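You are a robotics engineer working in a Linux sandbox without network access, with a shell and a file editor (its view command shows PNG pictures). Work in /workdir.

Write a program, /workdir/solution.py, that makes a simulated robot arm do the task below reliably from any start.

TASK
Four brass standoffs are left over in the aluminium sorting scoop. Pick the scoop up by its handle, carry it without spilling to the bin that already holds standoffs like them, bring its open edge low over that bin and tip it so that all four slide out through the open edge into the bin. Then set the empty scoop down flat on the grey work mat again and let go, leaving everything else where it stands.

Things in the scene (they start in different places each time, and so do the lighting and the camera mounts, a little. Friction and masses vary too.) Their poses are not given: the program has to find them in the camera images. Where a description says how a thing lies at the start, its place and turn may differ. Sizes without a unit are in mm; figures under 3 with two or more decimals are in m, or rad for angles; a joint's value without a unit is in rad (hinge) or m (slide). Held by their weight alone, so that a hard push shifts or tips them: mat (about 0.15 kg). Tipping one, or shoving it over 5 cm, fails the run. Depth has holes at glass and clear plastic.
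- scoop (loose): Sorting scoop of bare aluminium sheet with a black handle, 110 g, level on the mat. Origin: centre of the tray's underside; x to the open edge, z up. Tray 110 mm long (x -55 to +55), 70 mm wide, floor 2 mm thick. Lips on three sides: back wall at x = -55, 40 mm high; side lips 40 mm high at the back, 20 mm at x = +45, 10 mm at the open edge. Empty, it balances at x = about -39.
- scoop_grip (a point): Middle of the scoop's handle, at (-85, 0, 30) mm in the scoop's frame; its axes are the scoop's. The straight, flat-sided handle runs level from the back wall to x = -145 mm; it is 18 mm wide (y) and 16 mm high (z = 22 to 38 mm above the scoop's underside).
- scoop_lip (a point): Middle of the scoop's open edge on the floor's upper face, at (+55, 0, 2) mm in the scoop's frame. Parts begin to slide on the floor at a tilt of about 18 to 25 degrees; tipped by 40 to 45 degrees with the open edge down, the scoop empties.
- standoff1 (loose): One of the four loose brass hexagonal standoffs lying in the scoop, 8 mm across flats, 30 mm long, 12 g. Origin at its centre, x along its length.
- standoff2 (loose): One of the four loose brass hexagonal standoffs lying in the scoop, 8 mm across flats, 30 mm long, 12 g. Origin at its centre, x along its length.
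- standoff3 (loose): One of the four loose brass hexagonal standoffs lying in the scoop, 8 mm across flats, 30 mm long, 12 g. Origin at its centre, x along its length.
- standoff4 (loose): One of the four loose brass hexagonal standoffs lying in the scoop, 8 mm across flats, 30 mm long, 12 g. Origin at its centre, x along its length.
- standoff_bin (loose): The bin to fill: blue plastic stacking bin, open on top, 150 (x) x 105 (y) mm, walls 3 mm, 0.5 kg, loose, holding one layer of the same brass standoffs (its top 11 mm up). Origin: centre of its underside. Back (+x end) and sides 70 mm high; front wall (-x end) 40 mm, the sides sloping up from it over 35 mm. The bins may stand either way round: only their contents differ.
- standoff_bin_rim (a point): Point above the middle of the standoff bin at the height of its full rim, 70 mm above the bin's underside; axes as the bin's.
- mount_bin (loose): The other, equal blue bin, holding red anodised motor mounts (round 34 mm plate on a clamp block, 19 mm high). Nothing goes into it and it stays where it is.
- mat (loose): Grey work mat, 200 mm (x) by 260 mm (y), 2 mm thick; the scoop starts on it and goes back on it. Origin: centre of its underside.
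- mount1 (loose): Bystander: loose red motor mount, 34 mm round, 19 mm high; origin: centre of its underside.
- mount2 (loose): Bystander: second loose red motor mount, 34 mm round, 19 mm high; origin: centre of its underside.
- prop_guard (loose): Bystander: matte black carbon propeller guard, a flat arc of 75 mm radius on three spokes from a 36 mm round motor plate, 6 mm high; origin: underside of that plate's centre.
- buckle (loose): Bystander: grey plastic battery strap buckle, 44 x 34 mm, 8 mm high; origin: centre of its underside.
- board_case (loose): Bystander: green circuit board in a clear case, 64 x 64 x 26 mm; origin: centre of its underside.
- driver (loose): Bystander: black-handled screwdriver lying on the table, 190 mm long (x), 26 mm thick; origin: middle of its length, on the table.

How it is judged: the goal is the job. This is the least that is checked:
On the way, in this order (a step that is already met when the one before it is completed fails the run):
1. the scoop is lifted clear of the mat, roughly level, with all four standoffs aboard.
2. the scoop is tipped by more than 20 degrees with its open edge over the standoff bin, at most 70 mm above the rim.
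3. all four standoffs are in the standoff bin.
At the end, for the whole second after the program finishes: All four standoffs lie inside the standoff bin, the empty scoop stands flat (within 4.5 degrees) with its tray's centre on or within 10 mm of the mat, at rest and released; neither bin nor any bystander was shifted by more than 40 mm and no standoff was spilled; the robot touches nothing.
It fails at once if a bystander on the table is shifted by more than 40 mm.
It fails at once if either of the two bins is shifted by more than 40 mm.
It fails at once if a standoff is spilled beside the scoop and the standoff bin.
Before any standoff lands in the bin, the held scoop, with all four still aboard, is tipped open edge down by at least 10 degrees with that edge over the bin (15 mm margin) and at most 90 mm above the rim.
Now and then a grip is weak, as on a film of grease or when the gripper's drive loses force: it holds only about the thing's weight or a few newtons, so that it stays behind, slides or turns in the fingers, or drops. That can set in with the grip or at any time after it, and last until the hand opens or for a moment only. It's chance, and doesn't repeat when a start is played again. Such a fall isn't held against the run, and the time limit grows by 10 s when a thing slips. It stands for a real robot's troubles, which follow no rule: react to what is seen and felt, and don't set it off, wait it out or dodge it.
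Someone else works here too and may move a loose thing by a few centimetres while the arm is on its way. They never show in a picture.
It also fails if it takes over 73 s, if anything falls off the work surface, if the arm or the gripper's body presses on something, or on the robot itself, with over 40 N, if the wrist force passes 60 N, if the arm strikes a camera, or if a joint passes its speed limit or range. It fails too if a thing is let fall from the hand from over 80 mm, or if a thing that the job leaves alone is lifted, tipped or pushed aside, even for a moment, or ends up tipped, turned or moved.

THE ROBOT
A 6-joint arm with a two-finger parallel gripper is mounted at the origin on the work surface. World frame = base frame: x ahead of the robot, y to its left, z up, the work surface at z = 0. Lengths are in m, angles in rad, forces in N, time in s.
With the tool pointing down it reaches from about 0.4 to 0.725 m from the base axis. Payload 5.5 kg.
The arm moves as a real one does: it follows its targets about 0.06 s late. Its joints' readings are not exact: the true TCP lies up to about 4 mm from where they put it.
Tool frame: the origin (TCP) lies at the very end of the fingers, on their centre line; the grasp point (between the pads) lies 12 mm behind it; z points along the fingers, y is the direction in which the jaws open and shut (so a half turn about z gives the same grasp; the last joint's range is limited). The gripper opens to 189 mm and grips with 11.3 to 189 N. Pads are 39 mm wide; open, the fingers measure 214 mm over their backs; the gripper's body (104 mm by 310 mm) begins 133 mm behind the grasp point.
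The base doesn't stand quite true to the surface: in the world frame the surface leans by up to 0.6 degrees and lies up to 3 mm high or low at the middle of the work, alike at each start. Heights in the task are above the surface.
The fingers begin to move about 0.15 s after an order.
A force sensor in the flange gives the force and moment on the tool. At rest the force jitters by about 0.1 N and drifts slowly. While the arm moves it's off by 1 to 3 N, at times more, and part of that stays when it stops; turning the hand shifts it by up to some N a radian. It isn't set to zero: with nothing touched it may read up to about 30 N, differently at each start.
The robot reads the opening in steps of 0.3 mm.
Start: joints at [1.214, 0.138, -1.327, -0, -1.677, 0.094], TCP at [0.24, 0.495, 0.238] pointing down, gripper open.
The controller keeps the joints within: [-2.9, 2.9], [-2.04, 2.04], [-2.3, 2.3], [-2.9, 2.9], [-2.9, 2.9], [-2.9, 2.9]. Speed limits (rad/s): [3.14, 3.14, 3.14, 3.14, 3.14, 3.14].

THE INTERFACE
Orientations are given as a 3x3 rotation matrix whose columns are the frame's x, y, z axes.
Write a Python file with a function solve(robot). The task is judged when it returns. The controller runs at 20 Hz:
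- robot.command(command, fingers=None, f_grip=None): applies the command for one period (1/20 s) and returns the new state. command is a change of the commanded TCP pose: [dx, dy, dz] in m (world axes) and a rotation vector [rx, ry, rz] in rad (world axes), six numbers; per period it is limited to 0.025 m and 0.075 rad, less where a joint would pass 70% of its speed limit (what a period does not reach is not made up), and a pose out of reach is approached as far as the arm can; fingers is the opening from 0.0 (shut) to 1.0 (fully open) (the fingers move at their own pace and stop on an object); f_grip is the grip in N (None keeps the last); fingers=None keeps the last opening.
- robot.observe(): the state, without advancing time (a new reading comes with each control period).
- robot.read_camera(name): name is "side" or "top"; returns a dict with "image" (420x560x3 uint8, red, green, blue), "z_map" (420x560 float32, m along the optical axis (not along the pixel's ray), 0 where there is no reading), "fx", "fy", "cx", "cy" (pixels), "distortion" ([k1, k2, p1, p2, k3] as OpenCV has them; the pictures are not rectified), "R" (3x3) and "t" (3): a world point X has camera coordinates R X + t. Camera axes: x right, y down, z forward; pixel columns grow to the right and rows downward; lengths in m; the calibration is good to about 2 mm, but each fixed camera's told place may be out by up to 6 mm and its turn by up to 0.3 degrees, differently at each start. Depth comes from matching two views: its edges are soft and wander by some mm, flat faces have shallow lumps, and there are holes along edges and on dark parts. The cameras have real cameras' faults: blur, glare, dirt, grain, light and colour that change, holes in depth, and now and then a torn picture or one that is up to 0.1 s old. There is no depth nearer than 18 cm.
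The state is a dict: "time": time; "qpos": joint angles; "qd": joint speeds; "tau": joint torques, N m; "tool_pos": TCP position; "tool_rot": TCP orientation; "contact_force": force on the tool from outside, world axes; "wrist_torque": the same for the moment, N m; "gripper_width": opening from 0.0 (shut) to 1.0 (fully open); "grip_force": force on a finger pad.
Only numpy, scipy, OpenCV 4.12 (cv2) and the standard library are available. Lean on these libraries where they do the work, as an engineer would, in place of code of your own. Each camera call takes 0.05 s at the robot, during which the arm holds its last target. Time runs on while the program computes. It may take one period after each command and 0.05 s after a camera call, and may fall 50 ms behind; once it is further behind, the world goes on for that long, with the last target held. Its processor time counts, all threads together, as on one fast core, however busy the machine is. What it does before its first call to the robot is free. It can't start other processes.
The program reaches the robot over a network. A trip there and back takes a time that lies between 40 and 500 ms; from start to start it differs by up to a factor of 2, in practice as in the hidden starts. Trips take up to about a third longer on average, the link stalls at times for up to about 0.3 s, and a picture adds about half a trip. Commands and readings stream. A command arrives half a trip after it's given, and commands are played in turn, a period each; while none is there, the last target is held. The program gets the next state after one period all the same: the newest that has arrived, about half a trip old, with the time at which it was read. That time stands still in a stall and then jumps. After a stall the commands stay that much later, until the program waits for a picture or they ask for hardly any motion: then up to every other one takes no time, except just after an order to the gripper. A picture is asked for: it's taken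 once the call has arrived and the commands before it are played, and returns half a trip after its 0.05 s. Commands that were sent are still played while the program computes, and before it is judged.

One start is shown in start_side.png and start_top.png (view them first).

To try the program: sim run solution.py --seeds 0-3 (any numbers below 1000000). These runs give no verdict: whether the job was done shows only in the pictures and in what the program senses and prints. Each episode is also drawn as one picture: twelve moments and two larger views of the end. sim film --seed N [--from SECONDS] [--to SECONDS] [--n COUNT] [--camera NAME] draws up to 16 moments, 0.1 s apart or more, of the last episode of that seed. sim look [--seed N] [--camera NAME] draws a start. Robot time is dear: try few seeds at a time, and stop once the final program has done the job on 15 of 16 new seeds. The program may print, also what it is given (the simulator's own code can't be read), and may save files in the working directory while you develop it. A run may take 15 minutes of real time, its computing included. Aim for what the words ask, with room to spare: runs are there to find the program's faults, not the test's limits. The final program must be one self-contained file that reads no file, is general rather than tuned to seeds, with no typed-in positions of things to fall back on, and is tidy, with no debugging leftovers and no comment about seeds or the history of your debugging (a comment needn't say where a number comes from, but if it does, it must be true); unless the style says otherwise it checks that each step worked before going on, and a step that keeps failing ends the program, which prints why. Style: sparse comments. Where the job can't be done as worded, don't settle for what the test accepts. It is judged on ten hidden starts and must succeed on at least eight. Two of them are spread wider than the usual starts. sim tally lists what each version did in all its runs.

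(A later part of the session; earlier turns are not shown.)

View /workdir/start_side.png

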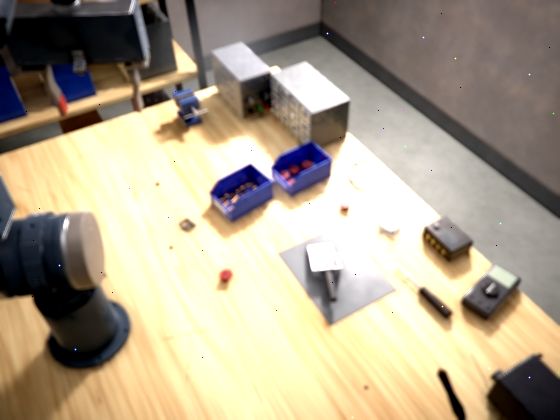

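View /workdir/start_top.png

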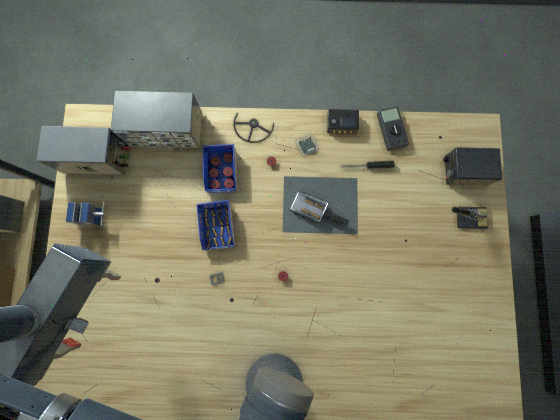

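```bash
cd /workdir; cat > solution.py <<'E'
"""Pour the standoffs from the scoop into their bin and put the scoop back on the mat.

Things are located by rendering their known shapes and matching them to both depth maps.
Poses are 4x4 matrices in the table frame: the world frame levelled to the work surface.
"""
import cv2
import numpy as np
from scipy.optimize import least_squares
from scipy.spatial.transform import Rotation

cv2.setNumThreads(1)
DEG = np.pi / 180
CELL = 0.004
WORK_LO, WORK_HI = np.array([0.18, -0.62]), np.array([0.92, 0.62])
GRID = tuple(np.round((WORK_HI - WORK_LO) / CELL).astype(int))
DEPTH_NOISE = 0.007
MAT_TOP = 0.002
RIM = 0.070
LIP = np.array([0.055, 0.0, 0.002])
GRIP = np.array([-0.090, 0.0, 0.030])


class Failure(Exception):
    pass


class Dropped(Exception):
    pass


# ---------------------------------------------------------------- geometry

def pose(p=(0, 0, 0), yaw=0.0, pitch=0.0, roll=0.0):
    T = np.eye(4)
    T[:3, :3] = Rotation.from_euler("ZYX", [yaw, pitch, roll]).as_matrix()
    T[:3, 3] = p
    return T


def apply(T, points):
    return np.asarray(points) @ T[:3, :3].T + T[:3, 3]


def raised(T, dz):
    return pose((0, 0, dz)) @ T


def wrap(angle):
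    return (angle + np.pi) % (2 * np.pi) - np.pi


def heading(T):
    """Direction in which the x axis points when level; it holds at any dip."""
    return np.arctan2(-T[0, 1], T[1, 1])


def dip(T):
    return np.arctan2(-T[2, 0], T[2, 2])


def azimuth(T):
    return np.arctan2(T[1, 3], T[0, 3])


def gap(A, B, point=(0, 0, 0)):
    turn = Rotation.from_matrix(A[:3, :3] @ B[:3, :3].T).magnitude()
    return np.linalg.norm(apply(A, point) - apply(B, point)), turn


def corners(lo, hi):
    return np.array(np.meshgrid(*zip(lo, hi))).reshape(3, -1).T


def to_cell(xy):
    return np.round((np.asarray(xy) - WORK_LO) / CELL).astype(int)


def surface_pose(plane):
    middle = np.r_[(WORK_LO + WORK_HI) / 2, 0]
    return pose(middle + [0, 0, plane[2]], pitch=-plane[0], roll=plane[1]) @ pose(-middle)


# ---------------------------------------------------------------- shapes

def sheet(x, y, z, step=1.3):
    """Points (m) filling a flat box given by three (low, high) ranges in mm."""
    axes = [np.linspace(a, b, int(np.ceil((b - a) / step)) + 1) for a, b in (x, y, z)]
    return np.array(np.meshgrid(*axes)).reshape(3, -1).T / 1000


def side_walls(x, y, profile):
    points = np.vstack([sheet(x, (s * y, s * y), (0, max(profile[1]))) for s in (-1, 1)])
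    return points[points[:, 2] * 1000 <= np.interp(points[:, 0] * 1000, *profile) + 1e-6]


class Shape:
    """Surface points of a thing that stands at height base and shows up within a band of heights."""

    def __init__(self, parts, base, band):
        self.points = np.vstack(parts).astype(np.float32)
        self.box = corners(self.points.min(0), self.points.max(0))
        self.base, self.band = base, band
        self.stencils = {turn: self.stencil(turn) for turn in range(0, 360, 10)}

    def stencil(self, degrees):
        """Plan view: positive on the raised parts, negative just around them."""
        outline = self.points[self.points[:, 2] > self.band[0] + 0.004][::5]
        half = int(np.abs(self.box[:, :2]).max() * 1.25 / CELL) + 4
        ij = np.round(apply(pose(yaw=degrees * DEG), outline)[:, :2] / CELL).astype(int) + half
        on = np.zeros((2 * half + 1,) * 2, np.float32)
        on[ij[:, 0], ij[:, 1]] = 1
        return cv2.GaussianBlur(on, (0, 0), 0.8) - 0.8 * cv2.GaussianBlur(on, (0, 0), 4.0)


def mat_stencil(degrees):
    xy = (np.indices((101, 101)).reshape(2, -1).T - 50) * CELL
    outside = (np.abs(xy @ pose(yaw=degrees * DEG)[:2, :2]) - (0.10, 0.13)).max(1).reshape(101, 101)
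    return ((outside < 0) * 1.0 - ((outside >= 0) & (outside < 0.03))).astype(np.float32)


SCOOP = Shape([sheet((-55, 55), (-35, 35), (2, 2)),
               sheet((-54, -54), (-35, 35), (0, 40)),
               side_walls((-55, 55), 34.5, ((-55, 45, 55), (40, 20, 10))),
               sheet((-145, -55), (-8.5, 8.5), (38, 38)),
               sheet((-145, -55), (-8.5, -8.5), (22, 38)),
               sheet((-145, -55), (8.5, 8.5), (22, 38)),
               sheet((-145, -145), (-8.5, 8.5), (22, 38))], base=MAT_TOP, band=(0.012, 0.052))
BIN = Shape([sheet((-72, 72), (-50, 50), (10, 10), step=1.6),
             sheet((74.5, 74.5), (-52, 52), (0, 70)),
             sheet((72.5, 72.5), (-52, 52), (60, 70)),
             sheet((-74.5, -74.5), (-52, 52), (0, 40)),
             side_walls((-75, 75), 52, ((-75, -40), (40, 70))),
             side_walls((-75, 75), 50, ((-75, -40), (40, 70)))], base=0.0, band=(0.028, 0.085))
MAT_STENCILS = {turn: mat_stencil(turn) for turn in range(0, 180, 6)}
FINGER = np.vstack([corners((-0.023, -0.002, 0.003), (0.023, 0.018, -0.030)),
                    corners((-0.026, 0.000, -0.070), (0.026, 0.036, -0.150))])


# ---------------------------------------------------------------- seeing

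class Camera:
    def __init__(self, robot, name):
        self.robot, self.name = robot, name
        shot = robot.read_camera(name)
        self.K = np.array([[shot["fx"], 0, shot["cx"]], [0, shot["fy"], shot["cy"]], [0, 0, 1]])
        self.distortion = np.asarray(shot["distortion"], float)
        self.size = shot["z_map"].shape[::-1]
        self.maps = cv2.initUndistortRectifyMap(self.K, self.distortion, None, self.K, self.size, cv2.CV_32FC1)
        v, u = np.indices(shot["z_map"].shape)
        self.rays = (np.dstack([u, v, np.ones_like(u)]) @ np.linalg.inv(self.K).T).astype(np.float32)
        self.T = np.eye(4)
        self.T[:3, :3], self.T[:3, 3] = shot["R"].T, -shot["R"].T @ shot["t"]

    def pixels(self, points):
        uvw = apply(np.linalg.inv(self.T), points) @ self.K.T
        return uvw[:, :2] / uvw[:, 2:]

    def look(self, frames):
        shots = [self.robot.read_camera(self.name) for _ in range(frames)]
        depths = np.array([shot["z_map"] for shot in shots])
        depth = (depths.sum(0) / np.maximum((depths > 0).sum(0), 1)).astype(np.float32)
        depth[depths.max(0) - depth > 0.025] = 0
        image = np.mean([shot["image"] for shot in shots], 0, dtype=np.float32)
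        if self.distortion.any():
            weight = cv2.remap((depth > 0).astype(np.float32), *self.maps, cv2.INTER_LINEAR)
            depth = cv2.remap(depth, *self.maps, cv2.INTER_LINEAR) / np.maximum(weight, 0.5) * (weight > 0.5)
            image = cv2.remap(image, *self.maps, cv2.INTER_LINEAR)
        return View(self, image, depth)


class View:
    def __init__(self, camera, image, depth):
        self.camera, self.image, self.depth = camera, image, depth
        self.valid = depth > 0
        self.correct_camera(np.eye(4))

    def correct_camera(self, change):
        self.camera.T = change @ self.camera.T
        self.points = cv2.transform(self.camera.rays * self.depth[..., None], self.camera.T[:3])
        x, y, self.height = np.moveaxis(self.points, -1, 0)
        self.in_work = (self.valid & (x > WORK_LO[0]) & (x < WORK_HI[0] - CELL)
                        & (y > WORK_LO[1]) & (y < WORK_HI[1] - CELL))

    def hide(self, points):
        hull = cv2.convexHull(np.round(self.camera.pixels(points)).astype(np.int32))
        self.valid &= cv2.fillConvexPoly(np.zeros(self.depth.shape, np.uint8), hull, 1) == 0
        self.in_work &= self.valid

    def plan(self, mask):
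        """Cells of the plan view that hold one of the masked points."""
        ij = to_cell(self.points[mask & self.in_work][:, :2])
        cells = np.zeros(GRID, bool)
        cells[ij[:, 0], ij[:, 1]] = True
        return cells

    def sample(self, points):
        """Colour and measured height (nan in holes) of the pixels that points fall in."""
        u, v = np.clip(np.round(self.camera.pixels(points)).astype(int), 0, np.array(self.camera.size) - 1).T
        return self.image[v, u], np.where(self.valid[v, u], self.height[v, u], np.nan)

    def surface(self):
        """Slopes along x and y, and height, of the work surface."""
        p = self.points[self.in_work & (np.abs(self.height) < 0.03)][::7].astype(float)
        A = np.c_[p[:, :2] - (WORK_LO + WORK_HI) / 2, np.ones(len(p))]
        return least_squares(lambda w: A @ w - p[:, 2], [0, 0, np.median(p[:, 2])], lambda w: A.copy(),
                             loss="cauchy", f_scale=0.004).x


def grown(mask, size=5):
    return cv2.dilate(mask.astype(np.uint8), np.ones((size, size))) > 0


class Patch:
    """The part of a view around a shape, and renderings of it. What stands higher than the shape is ignored."""

    def __init__(self, view, shape, T, scenery):
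        camera, box = view.camera, apply(T, shape.box)
        uv = camera.pixels(box)
        lo = np.clip(uv.min(0).astype(int) - 9, 0, np.array(camera.size) - 8)
        hi = np.clip(uv.max(0).astype(int) + 10, lo + 8, camera.size)
        roi = np.s_[lo[1]:hi[1], lo[0]:hi[0]]
        self.shape, self.size = shape, hi - lo
        K = camera.K.copy()
        K[:2, 2] += 0.5 - lo
        K[:2] *= 2
        self.projection = K @ np.linalg.inv(camera.T)[:3]
        table = -camera.T[2, 3] / (camera.rays[roi] @ camera.T[2, :3])
        self.behind = cv2.resize(table, None, fx=2, fy=2).astype(np.float32)
        for other, where in scenery:
            self.behind = self.draw(other, where)
        self.use = view.valid[roi] & ~grown(view.valid[roi] & (view.height[roi] > box[:, 2].max() + 0.015))
        self.seen, self.empty = view.depth[roi][self.use], self.soften(self.behind)

    def draw(self, shape, T):
        M = (self.projection @ T).astype(np.float32)
        u, v, z = M[:, :3] @ shape.points.T + M[:, 3:]
        u, v, (w, h) = u / z, v / z, 2 * self.size
        inside = (u >= 0) & (u < w) & (v >= 0) & (v < h)
        depth = self.behind.copy()
        np.minimum.at(depth.ravel(), (v.astype(np.int32) * int(w) + u.astype(np.int32))[inside], z[inside])
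        return depth

    def soften(self, depth):
        return cv2.resize(cv2.GaussianBlur(depth, (0, 0), 2.0), tuple(self.size), interpolation=cv2.INTER_AREA)[self.use]

    def render(self, T):
        return self.soften(self.draw(self.shape, T))


class Fit:
    """The pose T = place(x) that best explains the depth, with x (mm, degrees) within about spread of zero.

    gain says how much of the depth the shape explains; match is the share of its pixels that agree.
    """

    def __init__(self, views, shape, place, spread, scenery=(), steps=8):
        zero = np.zeros(len(spread))
        patches = [Patch(view, shape, place(zero), scenery) for view in views]
        seen, empty = np.concatenate([p.seen for p in patches]), np.concatenate([p.empty for p in patches])
        unit = 5.0

        def render(x):
            T = place(x)
            return np.concatenate([p.render(T) for p in patches])

        def residual(s):
            return np.r_[render(unit * s) - seen, 2 * DEPTH_NOISE * unit * s / spread]

        def jacobian(s):
            return np.array([residual(s + e) - residual(s - e) for e in np.eye(len(s)) / unit]).T * unit / 2

        def misfit(depth):
            return np.log1p(((depth - seen) / DEPTH_NOISE) ** 2).sum()

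        self.x = unit * least_squares(residual, zero, jacobian, loss="soft_l1", f_scale=0.7 * DEPTH_NOISE,
                                      max_nfev=steps, ftol=1e-3, xtol=1e-2, gtol=None).x
        self.T = place(self.x)
        model = render(self.x)
        relief = empty - model
        agree = (np.abs(seen - model) < 0.006 + 0.25 * relief)[relief > 0.012]
        self.match = agree.sum() / max(len(agree), 50)
        self.gain = misfit(empty) - misfit(model)


def fit_standing(views, shape, T, spread=(30, 30, 20), **options):
    def place(x):
        return pose(np.r_[T[:2, 3] + x[:2] / 1000, shape.base], heading(T) + x[2] * DEG)

    return Fit(views, shape, place, spread, **options)


def fit_free(views, T, scenery, steps=8):
    def place(x):
        return T @ pose(x[:3] / 1000 + (-0.04, 0, 0.02), *x[3:] * DEG) @ pose((0.04, 0, -0.02))

    return Fit(views, SCOOP, place, (30, 30, 30, 20, 20, 15), scenery, steps)


def best(fits):
    return max(fits, key=lambda fit: fit.gain * fit.match)


def best_matches(evidence, stencils, count, near=None, radius=None):
    """The few poses at which a stencil best matches the plan view."""
    turns = list(stencils)
    half = len(stencils[turns[0]]) // 2
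    lo, hi = np.zeros(2, int), np.array(GRID)
    if near is not None:
        lo = np.clip(to_cell(near[:2, 3] - radius), 0, hi - 1)
        hi = np.clip(to_cell(near[:2, 3] + radius), lo + 1, hi)
    area = np.pad(evidence.astype(np.float32), half)[lo[0]:hi[0] + 2 * half, lo[1]:hi[1] + 2 * half]
    scores = np.array([cv2.matchTemplate(area, stencils[turn], cv2.TM_CCORR) for turn in turns])
    score, turn = scores.max(0), scores.argmax(0)
    found = []
    for _ in range(count):
        i, j = np.unravel_index(score.argmax(), score.shape)
        found.append(pose(np.r_[WORK_LO + (lo + (i, j)) * CELL, 0], turns[turn[i, j]] * DEG))
        cv2.circle(score, (int(j), int(i)), 10, float(scores.min()), -1)
    return found


def clear_footprint(evidence, bin_pose):
    cells = to_cell(apply(bin_pose, BIN.box * 1.12)[:, :2])
    cv2.fillConvexPoly(evidence, cv2.convexHull(cells[:, ::-1].astype(np.int32)), 0)


def relief_plan(views, shape, without=()):
    """Plan view of what has the shape's height, leaving out the bins given."""
    low, high = shape.band
    evidence = np.zeros(GRID, np.float32)
    for view in views:
        evidence += view.plan((view.height > low) & ~grown(view.valid & (view.height > high)))
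    for bin_pose in without:
        clear_footprint(evidence, bin_pose)
    return evidence


def find_scoop(views, bins, near=None):
    guesses = best_matches(relief_plan(views, SCOOP, bins), SCOOP.stencils, 5 if near is None else 2, near, 0.12)
    return best([fit_standing(views, SCOOP, T, scenery=[(BIN, b) for b in bins]) for T in guesses])


def find_leaning_scoop(views, earlier, bins, near):
    """A fallen scoop shows as a long cluster of points that were not there earlier."""
    clusters = []
    for view, old in zip(views, earlier):
        new = view.valid & old.valid & (old.depth - view.depth > 0.014) & (view.height < 0.19)
        new &= np.linalg.norm(view.points[..., :2] - near[:2, 3], axis=-1) < 0.25
        new = cv2.morphologyEx(new.astype(np.uint8), cv2.MORPH_OPEN, np.ones((3, 3))) > 0
        count, labels = cv2.connectedComponents(grown(new, 9).astype(np.uint8))
        if count > 1:
            clusters.append(view.points[new & (labels == np.bincount(labels[new]).argmax())])
    if not clusters:
        return None
    points = np.vstack(clusters)
    middle = points.mean(0)
    axis = np.linalg.svd(points - middle, full_matrices=False)[2][0]
    scenery, fits = [(BIN, b) for b in bins], []
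    for forward in (axis, -axis):
        tail = middle + forward * np.percentile((points - middle) @ forward, 1)
        yaw, pitch = np.arctan2(forward[1], forward[0]), -np.arcsin(forward[2])
        for start, point in ((tail, (-0.142, 0, 0.032)), (middle, (-0.04, 0, 0.02))):
            for roll in (0, -30, 30):
                fits.append(fit_free(views, pose(start, yaw, pitch - 8 * DEG, roll * DEG) @ pose(-np.array(point)),
                                     scenery, steps=6))
    return fit_free(views, fit_free(views, best(fits).T, scenery).T, scenery)


def find_bins(views):
    r, g, b = np.moveaxis(views[0].image, -1, 0)
    evidence = relief_plan(views, BIN) * grown(views[0].plan(b > 1.2 * np.maximum(r, g) + 5), 7)
    bins = []
    for _ in range(2):
        guess = best_matches(evidence, {turn: BIN.stencils[turn] for turn in range(0, 180, 10)}, 1)[0]
        bins.append(best([fit_standing(views, BIN, guess @ pose(yaw=turn), steps=6) for turn in (0, np.pi)]).T)
        clear_footprint(evidence, bins[-1])
    return bins


def brassiness(view, bin_pose):
    """Positive for a bin of brass, negative for a bin of red parts."""
    r, g, b = view.sample(apply(bin_pose, sheet((-62, 62), (-40, 40), (14, 14), step=3)))[0].T
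    return np.sum((2 * g - r - b)[r > b]) / np.sum(r + g + b)


def brass_in_tray(view, scoop):
    """Share of the tray's floor that looks like brass."""
    r, g, b = view.sample(apply(scoop, sheet((-48, 48), (-28, 28), (7, 7), step=2)))[0].T
    yellow = (r - b) / (r + g + b + 30)
    return np.mean(yellow > np.percentile(yellow, 30) + 0.08)


def table_colours(view):
    """Points of the table, their colours with little regard to shade, and which of them are bare."""
    xy = np.indices(GRID).reshape(2, -1).T * CELL + WORK_LO
    points = np.c_[xy, np.zeros(len(xy))]
    rgb, height = view.sample(points)
    r, g, b = np.log(rgb + 10).T
    return points, np.c_[r - b, g - b, (r + g + b) / 15], np.abs(height) < 0.012


def find_mat(view, near, samples):
    """The mat is the rectangle that has the colour of the places that samples(points) picks."""
    points, colour, bare = table_colours(view)
    mat, table = np.median(colour[bare & samples(points)], 0), np.median(colour[bare], 0)
    vote = (colour - (mat + table) / 2) @ (mat - table) * 2 / np.sum((mat - table) ** 2)
    return best_matches((np.clip(vote, -1, 1) * bare).reshape(GRID), MAT_STENCILS, 1, near, 0.15)[0]


def within(T, half_x, half_y):
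    return lambda points: (np.abs(apply(np.linalg.inv(T), points)[..., :2]) < (half_x, half_y)).all(-1)


# ---------------------------------------------------------------- moving

DOWN = np.diag([1.0, -1.0, -1.0, 1.0])
PAD = np.array([0.0, 0.0, -0.012])
SHOULDER, WRIST, REACH = np.array([0, 0, 0.293]), np.array([0, 0, -0.477]), 0.805
STROKE = 0.189
OPEN = 0.070 / STROKE
LIGHT, FIRM, HARD = 12.0, 60.0, 180.0


def wrist_turn(tool):
    """About the angle of the last joint."""
    return wrap(azimuth(tool) - heading(tool @ DOWN))


def overreach(tool):
    return max(np.linalg.norm(apply(tool, WRIST) - SHOULDER) - REACH, 0)


class Arm:
    def __init__(self, robot, table):
        self.robot, self.table = robot, table
        self.state = robot.observe()
        self.target = self.tool()
        self.fingers, self.force, self.holding = None, FIRM, False

    def tool(self):
        T = np.eye(4)
        T[:3, :3], T[:3, 3] = self.state["tool_rot"], self.state["tool_pos"]
        return np.linalg.inv(self.table) @ T

    def width(self):
        return self.state["gripper_width"] * STROKE

    def grip_is_weak(self):
        return self.state["grip_force"] < FIRM / 2

    def check_not_empty(self):
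        if self.holding and self.width() < 0.010:
            self.holding = False
            raise Dropped

    def send(self, T):
        a, b = self.table @ self.target, self.table @ T
        change = np.r_[b[:3, 3] - a[:3, 3], Rotation.from_matrix(b[:3, :3] @ a[:3, :3].T).as_rotvec()]
        self.state = self.robot.command(change, fingers=self.fingers, f_grip=self.force)
        self.target = T
        self.check_not_empty()

    def wait(self, seconds):
        """Hold still and return the mean force on the tool."""
        forces = []
        for _ in range(round(seconds * 20)):
            self.send(self.target)
            forces.append(self.state["contact_force"])
        return np.mean(forces, 0)

    def arrive(self):
        for _ in range(30):
            distance, turn = gap(self.tool(), self.target)
            if distance < 0.0015 and turn < 0.006:
                return True
            self.send(self.target)
        self.target = self.tool()
        return False

    def glide(self, goal, speed=0.25, rate=0.9, accel=1.0, pivot=(0, 0, 0), stop=None):
        """Send the tool's point pivot along a straight line. False if stop() ended the move."""
        def coordinates(T):
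            yaw, pitch, roll = Rotation.from_matrix((T @ DOWN)[:3, :3]).as_euler("ZYX")
            return np.r_[apply(T, pivot), azimuth(T) + wrap(yaw - azimuth(T)), pitch, roll]

        a, b = coordinates(self.target), coordinates(goal)
        turn = np.linalg.norm((b - a)[3:])
        distance = max(np.linalg.norm((b - a)[:3]), gap(self.target, goal)[0])
        seconds = max(1.5 * distance / speed, 1.5 * turn / rate, np.sqrt(6 * distance / accel), np.sqrt(2 * turn), 0.05)
        for s in np.linspace(0, 1, int(np.ceil(seconds * 20)) + 1)[1:]:
            c = a + (b - a) * s * s * (3 - 2 * s)
            self.send(pose(c[:3], *c[3:]) @ DOWN @ pose(-np.asarray(pivot)))
            if stop and stop():
                return False
        return True

    def move(self, goal, **options):
        for _ in range(2):
            if not self.glide(goal, **options):
                return False
            if self.arrive():
                return True
        raise Failure("the arm cannot reach its target")

    def feel(self, goal, limit, speed):
        """Move to the goal (True), or stop where something pushes up by more than limit (False)."""
        rest = self.wait(0.1)[2]
        if self.move(goal, speed=speed, accel=0.4, stop=lambda: self.state["contact_force"][2] - rest > limit):
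            return True
        self.glide(self.tool(), accel=3.0)
        return False

    def set_fingers(self, opening):
        """Open or shut the fingers gently and wait until they stand still."""
        self.holding = False
        start = self.state["gripper_width"]
        for step in np.linspace(start, opening, 2 + int(abs(opening - start) * STROKE / 0.007))[1:]:
            self.fingers = float(step)
            self.send(self.target)
        widths = {}
        for _ in range(50):
            self.send(self.target)
            widths[self.state["time"]] = self.width()
            last = list(widths.values())[-3:]
            done = not self.grip_is_weak() if opening == 0 else abs(self.width() - opening * STROKE) < 0.004
            if len(last) == 3 and np.ptp(last) < 0.0007 and (done or len(widths) > 12):
                return


# ---------------------------------------------------------------- the job

CARRY = RIM + 0.030
HANGING_CLEAR = RIM + 0.165
READY, TIP = 8 * DEG, 47 * DEG


def pour_pose(bin_pose, yaw, tilt, above_rim):
    """Pose of the scoop with its open edge a little short of the bin's middle."""
    lip = apply(bin_pose, (0.006, 0, RIM + above_rim)) - 0.010 * np.array([np.cos(yaw), np.sin(yaw), 0])
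    return pose(lip, yaw, tilt) @ pose(-LIP)


class Job:
    def __init__(self, robot):
        self.robot = robot
        self.cameras = [Camera(robot, name) for name in ("top", "side")]
        self.first_views = [camera.look(3) for camera in self.cameras]
        planes = [view.surface() for view in self.first_views]
        for view, plane in zip(self.first_views, planes):
            view.correct_camera(np.linalg.inv(surface_pose(plane)))
        self.arm = Arm(robot, surface_pose(np.mean(planes, 0)))
        self.scoop = self.bin = self.other_bin = self.mat = self.yaw = self.brass = None
        self.held = self.grasp = None
        self.slipped, self.loaded, self.pours = False, True, 0

    # looking

    def look(self, frames=1):
        views = [camera.look(frames) for camera in self.cameras]
        arm = self.arm
        arm.state = self.robot.observe()
        arm.check_not_empty()
        for view in views:
            for side in (-1, 1):
                view.hide(apply(arm.tool(), (FINGER + (0, arm.width() / 2, 0)) * (1, side, 1)))
        return views

    def survey(self):
        """Find everything, and shift both cameras to meet halfway where they disagree."""
        views = self.first_views
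        for _ in range(3):
            bins = find_bins(views)
            things = [(SCOOP, find_scoop(views, bins).T, [(BIN, b) for b in bins]),
                      (BIN, bins[0], [(BIN, bins[1])]), (BIN, bins[1], [(BIN, bins[0])])]
            pairs = [[fit_standing([view], shape, T, scenery=scenery, steps=6) for view in views]
                     for shape, T, scenery in things]
            log("survey", [round(fit.match, 2) for pair in pairs for fit in pair])
            if min(fit.match for pair in pairs for fit in pair) > 0.55:
                break
            views = self.first_views = self.look(3)
        else:
            raise Failure("cannot find the scoop and both bins")
        offset = np.average([(top.T - side.T)[:3, 3] for top, side in pairs], 0, (2, 1, 1))
        for view, share in zip(views, (-0.5, 0.5)):
            view.correct_camera(pose(share * offset))
        self.scoop, *bins = (fit_standing(views, shape, T, scenery=scenery, steps=6).T for shape, T, scenery in things)
        self.other_bin, self.bin = sorted(bins, key=lambda T: brassiness(views[0], T))
        if brassiness(views[0], self.bin) - brassiness(views[0], self.other_bin) < 0.015:
            raise Failure("cannot tell which bin holds the standoffs")
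        self.mat = find_mat(views[0], self.scoop, within(self.scoop @ pose((-0.10, 0, 0)), 0.035, 0.05))
        self.brass = brass_in_tray(views[0], self.scoop)
        self.yaw = heading(self.scoop)
        log("survey", flat(self.scoop), flat(self.bin), flat(self.other_bin), flat(self.mat), self.brass)

    def bins(self):
        return [(BIN, self.bin), (BIN, self.other_bin)]

    def refit_bin(self, views, old, scenery):
        """The bin that stood at old, even if it has been moved a little. The other bin leads the scenery."""
        stencils = {turn: s for turn, s in BIN.stencils.items() if abs(wrap(turn * DEG - heading(old))) < 30 * DEG}
        guesses = best_matches(relief_plan(views, BIN, [scenery[0][1]]), stencils, 1, old, 0.06)
        return best([fit_standing(views, BIN, T, scenery=scenery, steps=6) for T in [old] + guesses])

    def inspect(self):
        """Take the empty hand out of the cameras' way and see where things are now."""
        arm = self.arm
        arm.glide(raised(arm.target, max(0.17 - arm.target[2, 3], 0.06)), speed=0.3, accel=1.5)
        swing = min(azimuth(self.scoop) + 35 * DEG, 68 * DEG)
        arm.move(pose(yaw=swing) @ pose((0.52, 0, 0.24), np.clip(-wrist_turn(arm.target), -2, 2)) @ DOWN,
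                 speed=0.45, rate=1.3, accel=1.5)
        for near in (self.scoop, None, None):
            views = self.look(2)
            fit = find_scoop(views, [self.bin, self.other_bin], near)
            log("inspect", flat(fit.T), fit.match, fit.gain, brass_in_tray(views[0], fit.T))
            if fit.match > 0.8:
                self.scoop = fit.T
                self.loaded = not self.pours or brass_in_tray(views[0], fit.T) > self.brass / 8
                self.mat = find_mat(views[0], self.mat, within(self.mat, 0.07, 0.10))
                return
            fit = self.refit_bin(views, self.bin, self.bins()[1:])
            self.bin = fit.T if fit.match > 0.6 else self.bin
            fit = find_leaning_scoop(views, self.first_views, [self.bin, self.other_bin], self.scoop)
            if fit: log("leaning", flat(fit.T), fit.T[2, 3] * 1000, dip(fit.T) / DEG, fit.T[2, 1], fit.match, fit.gain)
            if fit and fit.match > 0.75 and abs(dip(fit.T)) < 70 * DEG and abs(fit.T[2, 1]) < 0.6:
                self.scoop = fit.T
                return
        raise Failure("the scoop is not to be seen lying so that its handle can be grasped")

    # picking up

    def grasp_pose(self):
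        """Square to the handle, or as near to that as the arm's reach allows."""
        def cost(option):
            lean, tool = option
            return abs(lean) + 40 * overreach(tool) + 0.1 * abs(wrist_turn(tool)) + 9 * max(tool[2, 2] + 0.65, 0)

        return min(((lean, self.scoop @ pose(GRIP - (0, 0, 0.003), pitch=lean) @ pose(yaw=turn) @ DOWN @ pose(-PAD))
                    for lean in np.arange(-24, 25, 4) * DEG for turn in (0, np.pi)), key=cost)[1]

    def scoop_in_place(self):
        def place(x):
            return self.scoop @ pose(np.r_[x[:2] / 1000, 0], x[2] * DEG)

        for frames in (1, 2):
            fit = Fit(self.look(frames), SCOOP, place, (10, 10, 5), self.bins())
            distance, turn = gap(fit.T, self.scoop, GRIP)
            log("scoop", fit.x, fit.match, distance * 1000, turn / DEG)
            if fit.match > 0.65 and distance < 0.007 and turn < 6 * DEG:
                return True
        return False

    def pick(self):
        arm = self.arm
        arm.fingers, arm.force = OPEN, FIRM
        for _ in range(4):
            self.grasp = self.grasp_pose()
            hover = self.grasp @ pose((0, 0, -0.06))
            arm.glide(raised(hover, 0.07), speed=0.45, rate=1.35, accel=1.5)
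            arm.move(hover, accel=1.2)
            if self.scoop_in_place() and arm.feel(self.grasp, 7, 0.08) and self.scoop_in_place():
                arm.set_fingers(0.0)
                log("closed", arm.width() * 1000, arm.state["grip_force"])
                if 0.014 < arm.width() < 0.023 and not arm.grip_is_weak():
                    self.held, self.slipped, arm.holding = np.linalg.inv(self.grasp) @ self.scoop, False, True
                    return
                arm.set_fingers(OPEN)
            arm.glide(hover)
            self.inspect()
        raise Failure("cannot get a firm grip on the handle")

    def lift(self):
        """Lift a little, and put the scoop back if it does not come up properly."""
        arm = self.arm
        if arm.move(raised(self.grasp, 0.025), accel=0.5, stop=arm.grip_is_weak) and not self.hold_changed():
            return True
        arm.force = LIGHT
        arm.feel(self.grasp, 6, 0.04)
        return False

    # holding

    def held_scoop(self):
        return self.arm.target @ self.held

    def tool_for(self, scoop):
        return scoop @ np.linalg.inv(self.held)

    def hand_pose(self, grip, yaw, lean=0.0):
        """Tool pose with the scoop's grip at a point, the scoop heading along yaw and the hand leaning forward."""
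        turn = 0 if self.held[1, 1] < 0 else np.pi
        return pose(grip, yaw, lean) @ pose(yaw=turn) @ DOWN @ pose(-apply(self.held, GRIP))

    def droop(self):
        """Dip of the scoop when the hand points straight down."""
        return dip(self.hand_pose((0, 0, 0), 0) @ self.held)

    def hold_changed(self, views=None):
        """See how the scoop sits in the fingers. If it has slid or turned, grip harder and return True."""
        def fit_turned(turn, spread, steps=8):
            start = self.arm.tool() @ self.held @ pose(GRIP)
            return Fit(views, SCOOP, lambda x: start @ pose(x[:3] / 1000, pitch=turn + x[3] * DEG) @ pose(-GRIP),
                       spread, self.bins(), steps)

        for _ in range(2):
            views = views or self.look()
            fit = fit_turned(0, (8, 4, 6, 20))
            log("hold", fit.x, fit.match, self.arm.width() * 1000, self.arm.state["grip_force"])
            if fit.match > 0.7 and (np.abs(fit.x) < (10, 15, 9, 5)).all():
                self.held = self.held @ pose((0, fit.x[1] / 1000, 0))
                return False
            last_views, views = views, None
        self.arm.force, self.slipped, views = HARD, True, last_views
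        self.arm.wait(0.05)
        turns = np.arange(10, 100, 12) * DEG - dip(self.held_scoop())
        fit = best([fit] + [fit_turned(turn, (15, 3, 10, 20), steps=6) for turn in turns])
        log("SLIP", fit.x, fit.match, dip(fit.T) / DEG, apply(fit.T, LIP) * 1000)
        self.held = np.linalg.inv(self.arm.tool()) @ fit.T
        return True

    def rise(self):
        """Straight up until the scoop clears the bins; one that has slipped may yet swing down."""
        scoop = self.held_scoop()
        lowest = apply(scoop, SCOOP.points[::20])[:, 2].min()
        extra = HANGING_CLEAR - apply(scoop, GRIP)[2] if self.slipped and self.droop() > 15 * DEG else 0
        self.arm.glide(raised(self.arm.target, max(CARRY - lowest, extra, 0)), accel=0.6 if self.slipped else 1.2)

    # pouring

    def pour_heading(self):
        """Across the bin and along the arm's swing, as far as the arm's reach allows."""
        def cost(yaw):
            tool = self.tool_for(pour_pose(self.bin, yaw, TIP, 0))
            return (1.5 * np.cos(yaw - heading(self.bin)) ** 2 + wrap(yaw - swing) ** 2
                    + 40 * overreach(tool) + 10 * max(abs(wrist_turn(tool)) - 2.4, 0))

        side = np.copysign(1, wrap(heading(self.held_scoop()) - azimuth(self.arm.target)))
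        swing = azimuth(self.bin) + side * np.pi / 2
        return min(swing + side * np.arange(-45, 61, 3) * DEG, key=cost)

    def bin_in_place(self, views):
        fit = self.refit_bin(views, self.bin, [(BIN, self.other_bin), (SCOOP, self.held_scoop())])
        distance, turn = gap(fit.T, self.bin)
        log("bin", flat(fit.T), fit.match, distance * 1000, turn / DEG)
        if fit.match < 0.6:
            return False
        self.bin = fit.T
        return distance < 0.008 and turn < 8 * DEG

    def pour(self):
        arm, yaw, tilt = self.arm, self.pour_heading(), READY
        log("pour yaw", yaw / DEG)

        def go(angle, above_rim, **options):
            arm.move(self.tool_for(pour_pose(self.bin, yaw, angle, above_rim)), pivot=apply(self.held, LIP), **options)

        self.rise()
        go(tilt, CARRY - RIM, speed=0.4, accel=0.9)
        for attempt in range(5):
            views = self.look(min(attempt + 1, 2))
            changed = self.hold_changed(views)
            if self.bin_in_place(views) and not changed:
                break
            if changed and dip(self.held_scoop()) > 18 * DEG:
                tilt = dip(self.held_scoop())
                self.rise()
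            yaw = self.pour_heading()
            go(tilt, CARRY - RIM, rate=0.5, accel=0.4)
        else:
            raise Failure("cannot line the scoop up with the bin")
        for _ in range(2):
            go(max(TIP, dip(self.held_scoop())), 0.002, rate=0.45)
            arm.wait(0.4)
            if not self.hold_changed() or dip(self.held_scoop()) > TIP - 4 * DEG:
                break
        self.loaded = False
        self.pours += 1
        if not self.slipped:
            go(0, CARRY - RIM + 0.005, rate=1.0)

    # putting down

    def carry_back(self):
        """To just above the middle of the mat, leaning the hand back against any droop of the scoop."""
        arm = self.arm
        spot = pose(np.r_[self.mat[:2, 3], MAT_TOP], self.yaw) @ pose((0.03, 0, 0))

        def above_spot(height):
            tool = self.hand_pose((0, 0, 0), self.yaw, -np.clip(self.droop(), -25 * DEG, 25 * DEG))
            if not self.slipped:
                tool = self.tool_for(spot)
            tool[:3, 3] += apply(spot, LIP) + (0, 0, height) - apply(tool @ self.held, LIP)
            return tool

        self.rise()
        if self.slipped:
            arm.arrive()
            self.hold_changed()
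        arm.glide(above_spot(apply(self.held_scoop(), LIP)[2]), speed=0.4, pivot=apply(self.held, LIP))
        for height in (0.025, 0.015, 0.015):
            arm.move(above_spot(height), pivot=apply(self.held, LIP))
            if not self.hold_changed() or apply(self.held_scoop(), LIP)[2] < 0.012:
                return

    def set_down(self):
        """With a light grip, so that a drooping scoop turns level in the fingers about its open edge."""
        arm, scoop = self.arm, self.held_scoop()
        arm.force = LIGHT
        tilt, yaw, lean = dip(scoop), heading(scoop), dip(scoop) - self.droop()
        drooping = tilt > 4 * DEG
        lowest = apply(scoop, SCOOP.points[::20])[:, 2].min()
        arm.feel(raised(arm.target, MAT_TOP - lowest + (-0.003 if drooping else 0.0005)), 4, 0.035)
        edge = apply(self.held_scoop(), LIP)
        self.scoop = pose(edge, yaw) @ pose(-LIP)
        if drooping:
            for share in np.linspace(1, 0, 8 + int(tilt / DEG))[1:]:
                turned = pose(edge, yaw, 2 * DEG + share * (tilt - 2 * DEG)) @ pose(-LIP)
                arm.send(self.hand_pose(apply(turned, GRIP), yaw, share * lean))
            arm.arrive()
        log("down", drooping, (arm.tool() @ self.held)[2, 3] * 1000)

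    def finished(self):
        flat_on_table = self.scoop[2, 2] > np.cos(3 * DEG) and self.scoop[2, 3] < 0.008
        return not self.loaded and flat_on_table and within(self.mat, 0.085, 0.115)(self.scoop[:3, 3])

    def run(self):
        self.survey()
        for _ in range(4):
            self.pick()
            try:
                if self.lift():
                    if self.loaded:
                        self.pour()
                    self.carry_back()
                    self.set_down()
            except Dropped:
                print("The scoop slipped out of the fingers.")
                self.scoop = self.arm.tool() @ self.held
            self.arm.set_fingers(OPEN)
            self.inspect()
            if self.finished():
                return
            if self.loaded and self.pours >= 2:
                raise Failure("standoffs are still in the scoop after two pours")
        raise Failure("the scoop keeps slipping")


def solve(robot):
    try:
        Job(robot).run()
        print("Done: the scoop is empty and back on the mat.")
    except Failure as reason:
        print("Stopped:", reason)
E
mv solution.py work.py
cat >> p_dev.py <<'E'
def flat(T): return np.r_[T[:2, 3] * 1000, heading(T) / DEG]
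E
cat > t2.py <<'E'
import pickle,glob,sys,time
import work as W
from work import *
np.set_printoptions(precision=1,suppress=True,linewidth=170)
W.flat=flat=lambda T: np.r_[T[:2, 3] * 1000, heading(T) / DEG]
W.log=lambda *a: print('   ',*[round(float(x),2) if isinstance(x,(float,np.floating)) else x for x in a])
class Fake:
    def __init__(s,D): s.D=D; s.i=0; s.st=D['shots'][0][2]
    def read_camera(s,n):
        while s.D['shots'][s.i][0]!=n: s.i+=1
        _,c,s.st=s.D['shots'][s.i]; s.i+=1; return c
    def observe(s): return s.st
    def command(s,*a,**k): return s.st
rows=[]
for f in sys.argv[1:]:
    D=pickle.load(open(f,'rb')); r=Fake(D); t0=time.time(); j=Job(r); j.survey(); print(f,time.time()-t0); row=[]
    for _,k,a in D['ev']:
        if a[0]=='closed': g=j.grasp_pose(); j.held=np.linalg.inv(g)@j.scoop
        if a[0] in('hold','bin'):
            r.i=k-2; V=j.look(); j.arm.target=j.arm.tool()
            if a[0]=='bin':
                b=j.bin; j.bin_in_place(V); 
                for d in((.03,.02,0),(-.01,-.035,0),(0,.035,0)):
                    j.bin=pose(d)@b@pose(yaw=.1); fit=j.refit_bin(V,j.bin,[(BIN,j.other_bin),(SCOOP,j.held_scoop())]); print('        moved',flat(fit.T)-flat(b),round(fit.match,2))
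                j.bin=b
            else:
                r.i=k-2; j.hold_changed(V)
                p=Patch(V[1],SCOOP,j.held_scoop(),j.bins())
                if len(row)<10:
                  for d in(p.seen,p.render(j.held_scoop())):
                    a=np.zeros(p.use.shape);a[p.use]=d-p.empty.max()
                    im=cv2.applyColorMap(np.clip((-a)/.35*255,0,255).astype(np.uint8),cv2.COLORMAP_TURBO); im[~p.use]=0
                    row.append(cv2.resize(im,(190,190),interpolation=0))
    rows.append(np.hstack(row))
cv2.imwrite('pics/f.png',np.vstack(rows))
E
python3 t2.py data/r_628_20236.pk data/r_508_15310.pk data/r_548_15309.pk data/r_488_19969.pk data/r_396_23181.pk data/r_584_15306.pk
```

View /workdir/pics/f.png

```text
    survey [np.float64(0.93), np.float64(0.9), np.float64(0.88), np.float64(0.83), np.float64(0.93), np.float64(0.85)]
    survey [ 614.4 -106.9   99.1] [638.8 227.1 -12. ] [595.2  84.4  -9.8] [ 628. -148.   -0.] 0.21
data/r_628_20236.pk 1.7487916946411133
    hold [ 0.2 -2.1 -6.7 -2.2] 0.91 17.7 59.98
    hold [ 0.8  1.  -0.  -1.1] 0.89 17.7 59.99
    bin [638.9 223.3 -12.9] 0.78 3.79 0.85
        moved [-0.3 -4.7 -1.4] 0.78
        moved [-1.4 -6.  -1.5] 0.78
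        moved [ 0.3 -3.7 -2. ] 0.77
    hold [ 4.1 -2.3 -1.6 -0.5] 0.86 17.7 59.98
    bin [641.4 226.7 -11.6] 0.8 2.68 0.41
        moved [ 2.6 -0.4  0.4] 0.8
        moved [ 2.6 -0.4  0.4] 0.8
        moved [ 2.6 -0.4  0.4] 0.8
    hold [-0.8  2.1  2.1  1.5] 0.86 17.7 60.0
    hold [-1.7  2.8 -1.9  0.5] 0.96 17.7 60.0
    hold [-0.8 -4.2 -1.3  0.7] 0.96 17.7 60.0
    survey [np.float64(1.0), np.float64(0.94), np.float64(0.91), np.float64(0.94), np.float64(0.86), np.float64(0.85)]
    survey [ 495.7 -205.8   68. ] [491.4 386.3   3.4] [539.3  69.3  -4.9] [ 508. -240.   -0.] 0.19
data/r_508_15310.pk 1.8288028240203857
    hold [-0.1  0.8  0.2  0.3] 0.98 17.7 59.93
    hold [ 4.8  1.5 -5.8 -2.5] 0.93 17.7 59.93
    bin [489.1 383.2  -1.4] 0.9 3.88 4.79
        moved [-2.3 -3.1 -4.8] 0.9
        moved [-2.3 -3.1 -4.8] 0.9
        moved [-2.3 -3.1 -4.8] 0.9
    hold [ 5.8 -1.4 -3.4 -1.3] 0.93 17.7 59.93
    bin [493.2 386.4   2.7] 0.92 1.78 0.69
        moved [ 1.9  0.  -0.9] 0.92
        moved [ 1.9  0.  -0.9] 0.92
        moved [ 1.9  0.  -0.9] 0.92
    hold [4.  1.4 2.9 3. ] 0.89 17.7 60.0
    hold [ 0.  0.  0. -0.] 0.93 17.7 60.0
    hold [ 2.7 -1.5 -0.  -0.2] 0.97 17.7 60.0
    survey [np.float64(0.98), np.float64(0.97), np.float64(0.89), np.float64(0.89), np.float64(0.86), np.float64(0.86)]
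    survey [ 541.2 -144.2   98.8] [519.8 246.7   5.4] [553.3  91.9   3.7] [ 548. -188.   -0.] 0.19
data/r_548_15309.pk 2.04841947555542
    hold [-0.4 -1.7 -1.4  0.3] 0.94 17.7 59.96
    hold [ 3.3 -5.1 -6.  -3.5] 0.9 17.7 59.96
    bin [519.2 247.2   6.8] 0.88 0.72 1.34
        moved [-0.5  0.5  1.3] 0.88
        moved [-0.5  0.5  1.3] 0.88
        moved [-0.5  0.5  1.3] 0.88
    hold [ 3.   0.6  0.3 -0.3] 0.9 17.7 59.96
    bin [519.7 247.7   6. ] 0.88 1.02 0.52
        moved [0.1 0.9 0.9] 0.87
        moved [-0.1  1.2  0.6] 0.87
        moved [-0.1  1.2  0.6] 0.87
    hold [1.9 2.4 2.  2.5] 0.87 17.7 60.0
    hold [ 2.5  1.  -2.8  0.7] 0.96 17.7 60.0
    hold [ 0.8  0.1 -2.3 -0.2] 0.98 17.7 60.0
    survey [np.float64(0.94), np.float64(0.96), np.float64(0.93), np.float64(0.9), np.float64(0.91), np.float64(0.94)]
    survey [ 501.6 -235.4   86.2] [484.5   3.2   6.9] [549.3 280.    4.6] [ 488. -280.   -0.] 0.19
data/r_488_19969.pk 1.5051488876342773
    hold [-0.9  0.9  2.1  1.1] 0.95 17.7 59.98
    hold [-1.5 -0.   4.   1.7] 0.94 17.7 59.98
    bin [484.7   5.2   5.9] 0.9 1.95 1.04
        moved [ 0.2  2.  -1.1] 0.89
        moved [ 0.2  2.  -1.1] 0.89
        moved [ 0.2  2.  -1.1] 0.89
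    hold [ 2.2 -1.8 -1.9 -0.3] 0.85 17.7 59.99
    bin [485.6   3.9   7.8] 0.89 1.31 0.88
        moved [1.3 0.7 1. ] 0.88
        moved [1.3 0.7 1. ] 0.88
        moved [1.4 0.2 0.4] 0.89
    hold [ 7.1  0.5 -6.3 -0.2] 0.94 17.7 60.0
    hold [0.5 3.2 3.1 2.2] 0.94 17.7 60.0
    hold [ 0.8 -2.  -0.1  0.5] 0.95 17.7 60.0
    survey [np.float64(0.98), np.float64(0.98), np.float64(0.87), np.float64(0.87), np.float64(0.1), np.float64(0.09)]
    survey [np.float64(0.58), np.float64(0.59), np.float64(0.89), np.float64(0.92), np.float64(0.08), np.float64(0.14)]
    survey [np.float64(0.64), np.float64(0.66), np.float64(0.93), np.float64(0.04), np.float64(0.17), np.float64(0.3)]
Traceback (most recent call last):
  File "/workdir/t2.py", line 16, in <module>
    D=pickle.load(open(f,'rb')); r=Fake(D); t0=time.time(); j=Job(r); j.survey(); print(f,time.time()-t0); row=[]
                                                                      ~~~~~~~~^^
  File "/workdir/work.py", line 580, in survey
    views = self.first_views = self.look(3)
                               ~~~~~~~~~^^^
  File "/workdir/work.py", line 559, in look
    views = [camera.look(frames) for camera in self.cameras]
             ~~~~~~~~~~~^^^^^^^^
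  File "/workdir/work.py", line 159, in look
    shots = [self.robot.read_camera(self.name) for _ in range(frames)]
             ~~~~~~~~~~~~~~~~~~~~~~^^^^^^^^^^^
  File "/workdir/t2.py", line 10, in read_camera
    while s.D['shots'][s.i][0]!=n: s.i+=1
          ~~~~~~~~~~~~^^^^^
IndexError: list index out of range
```

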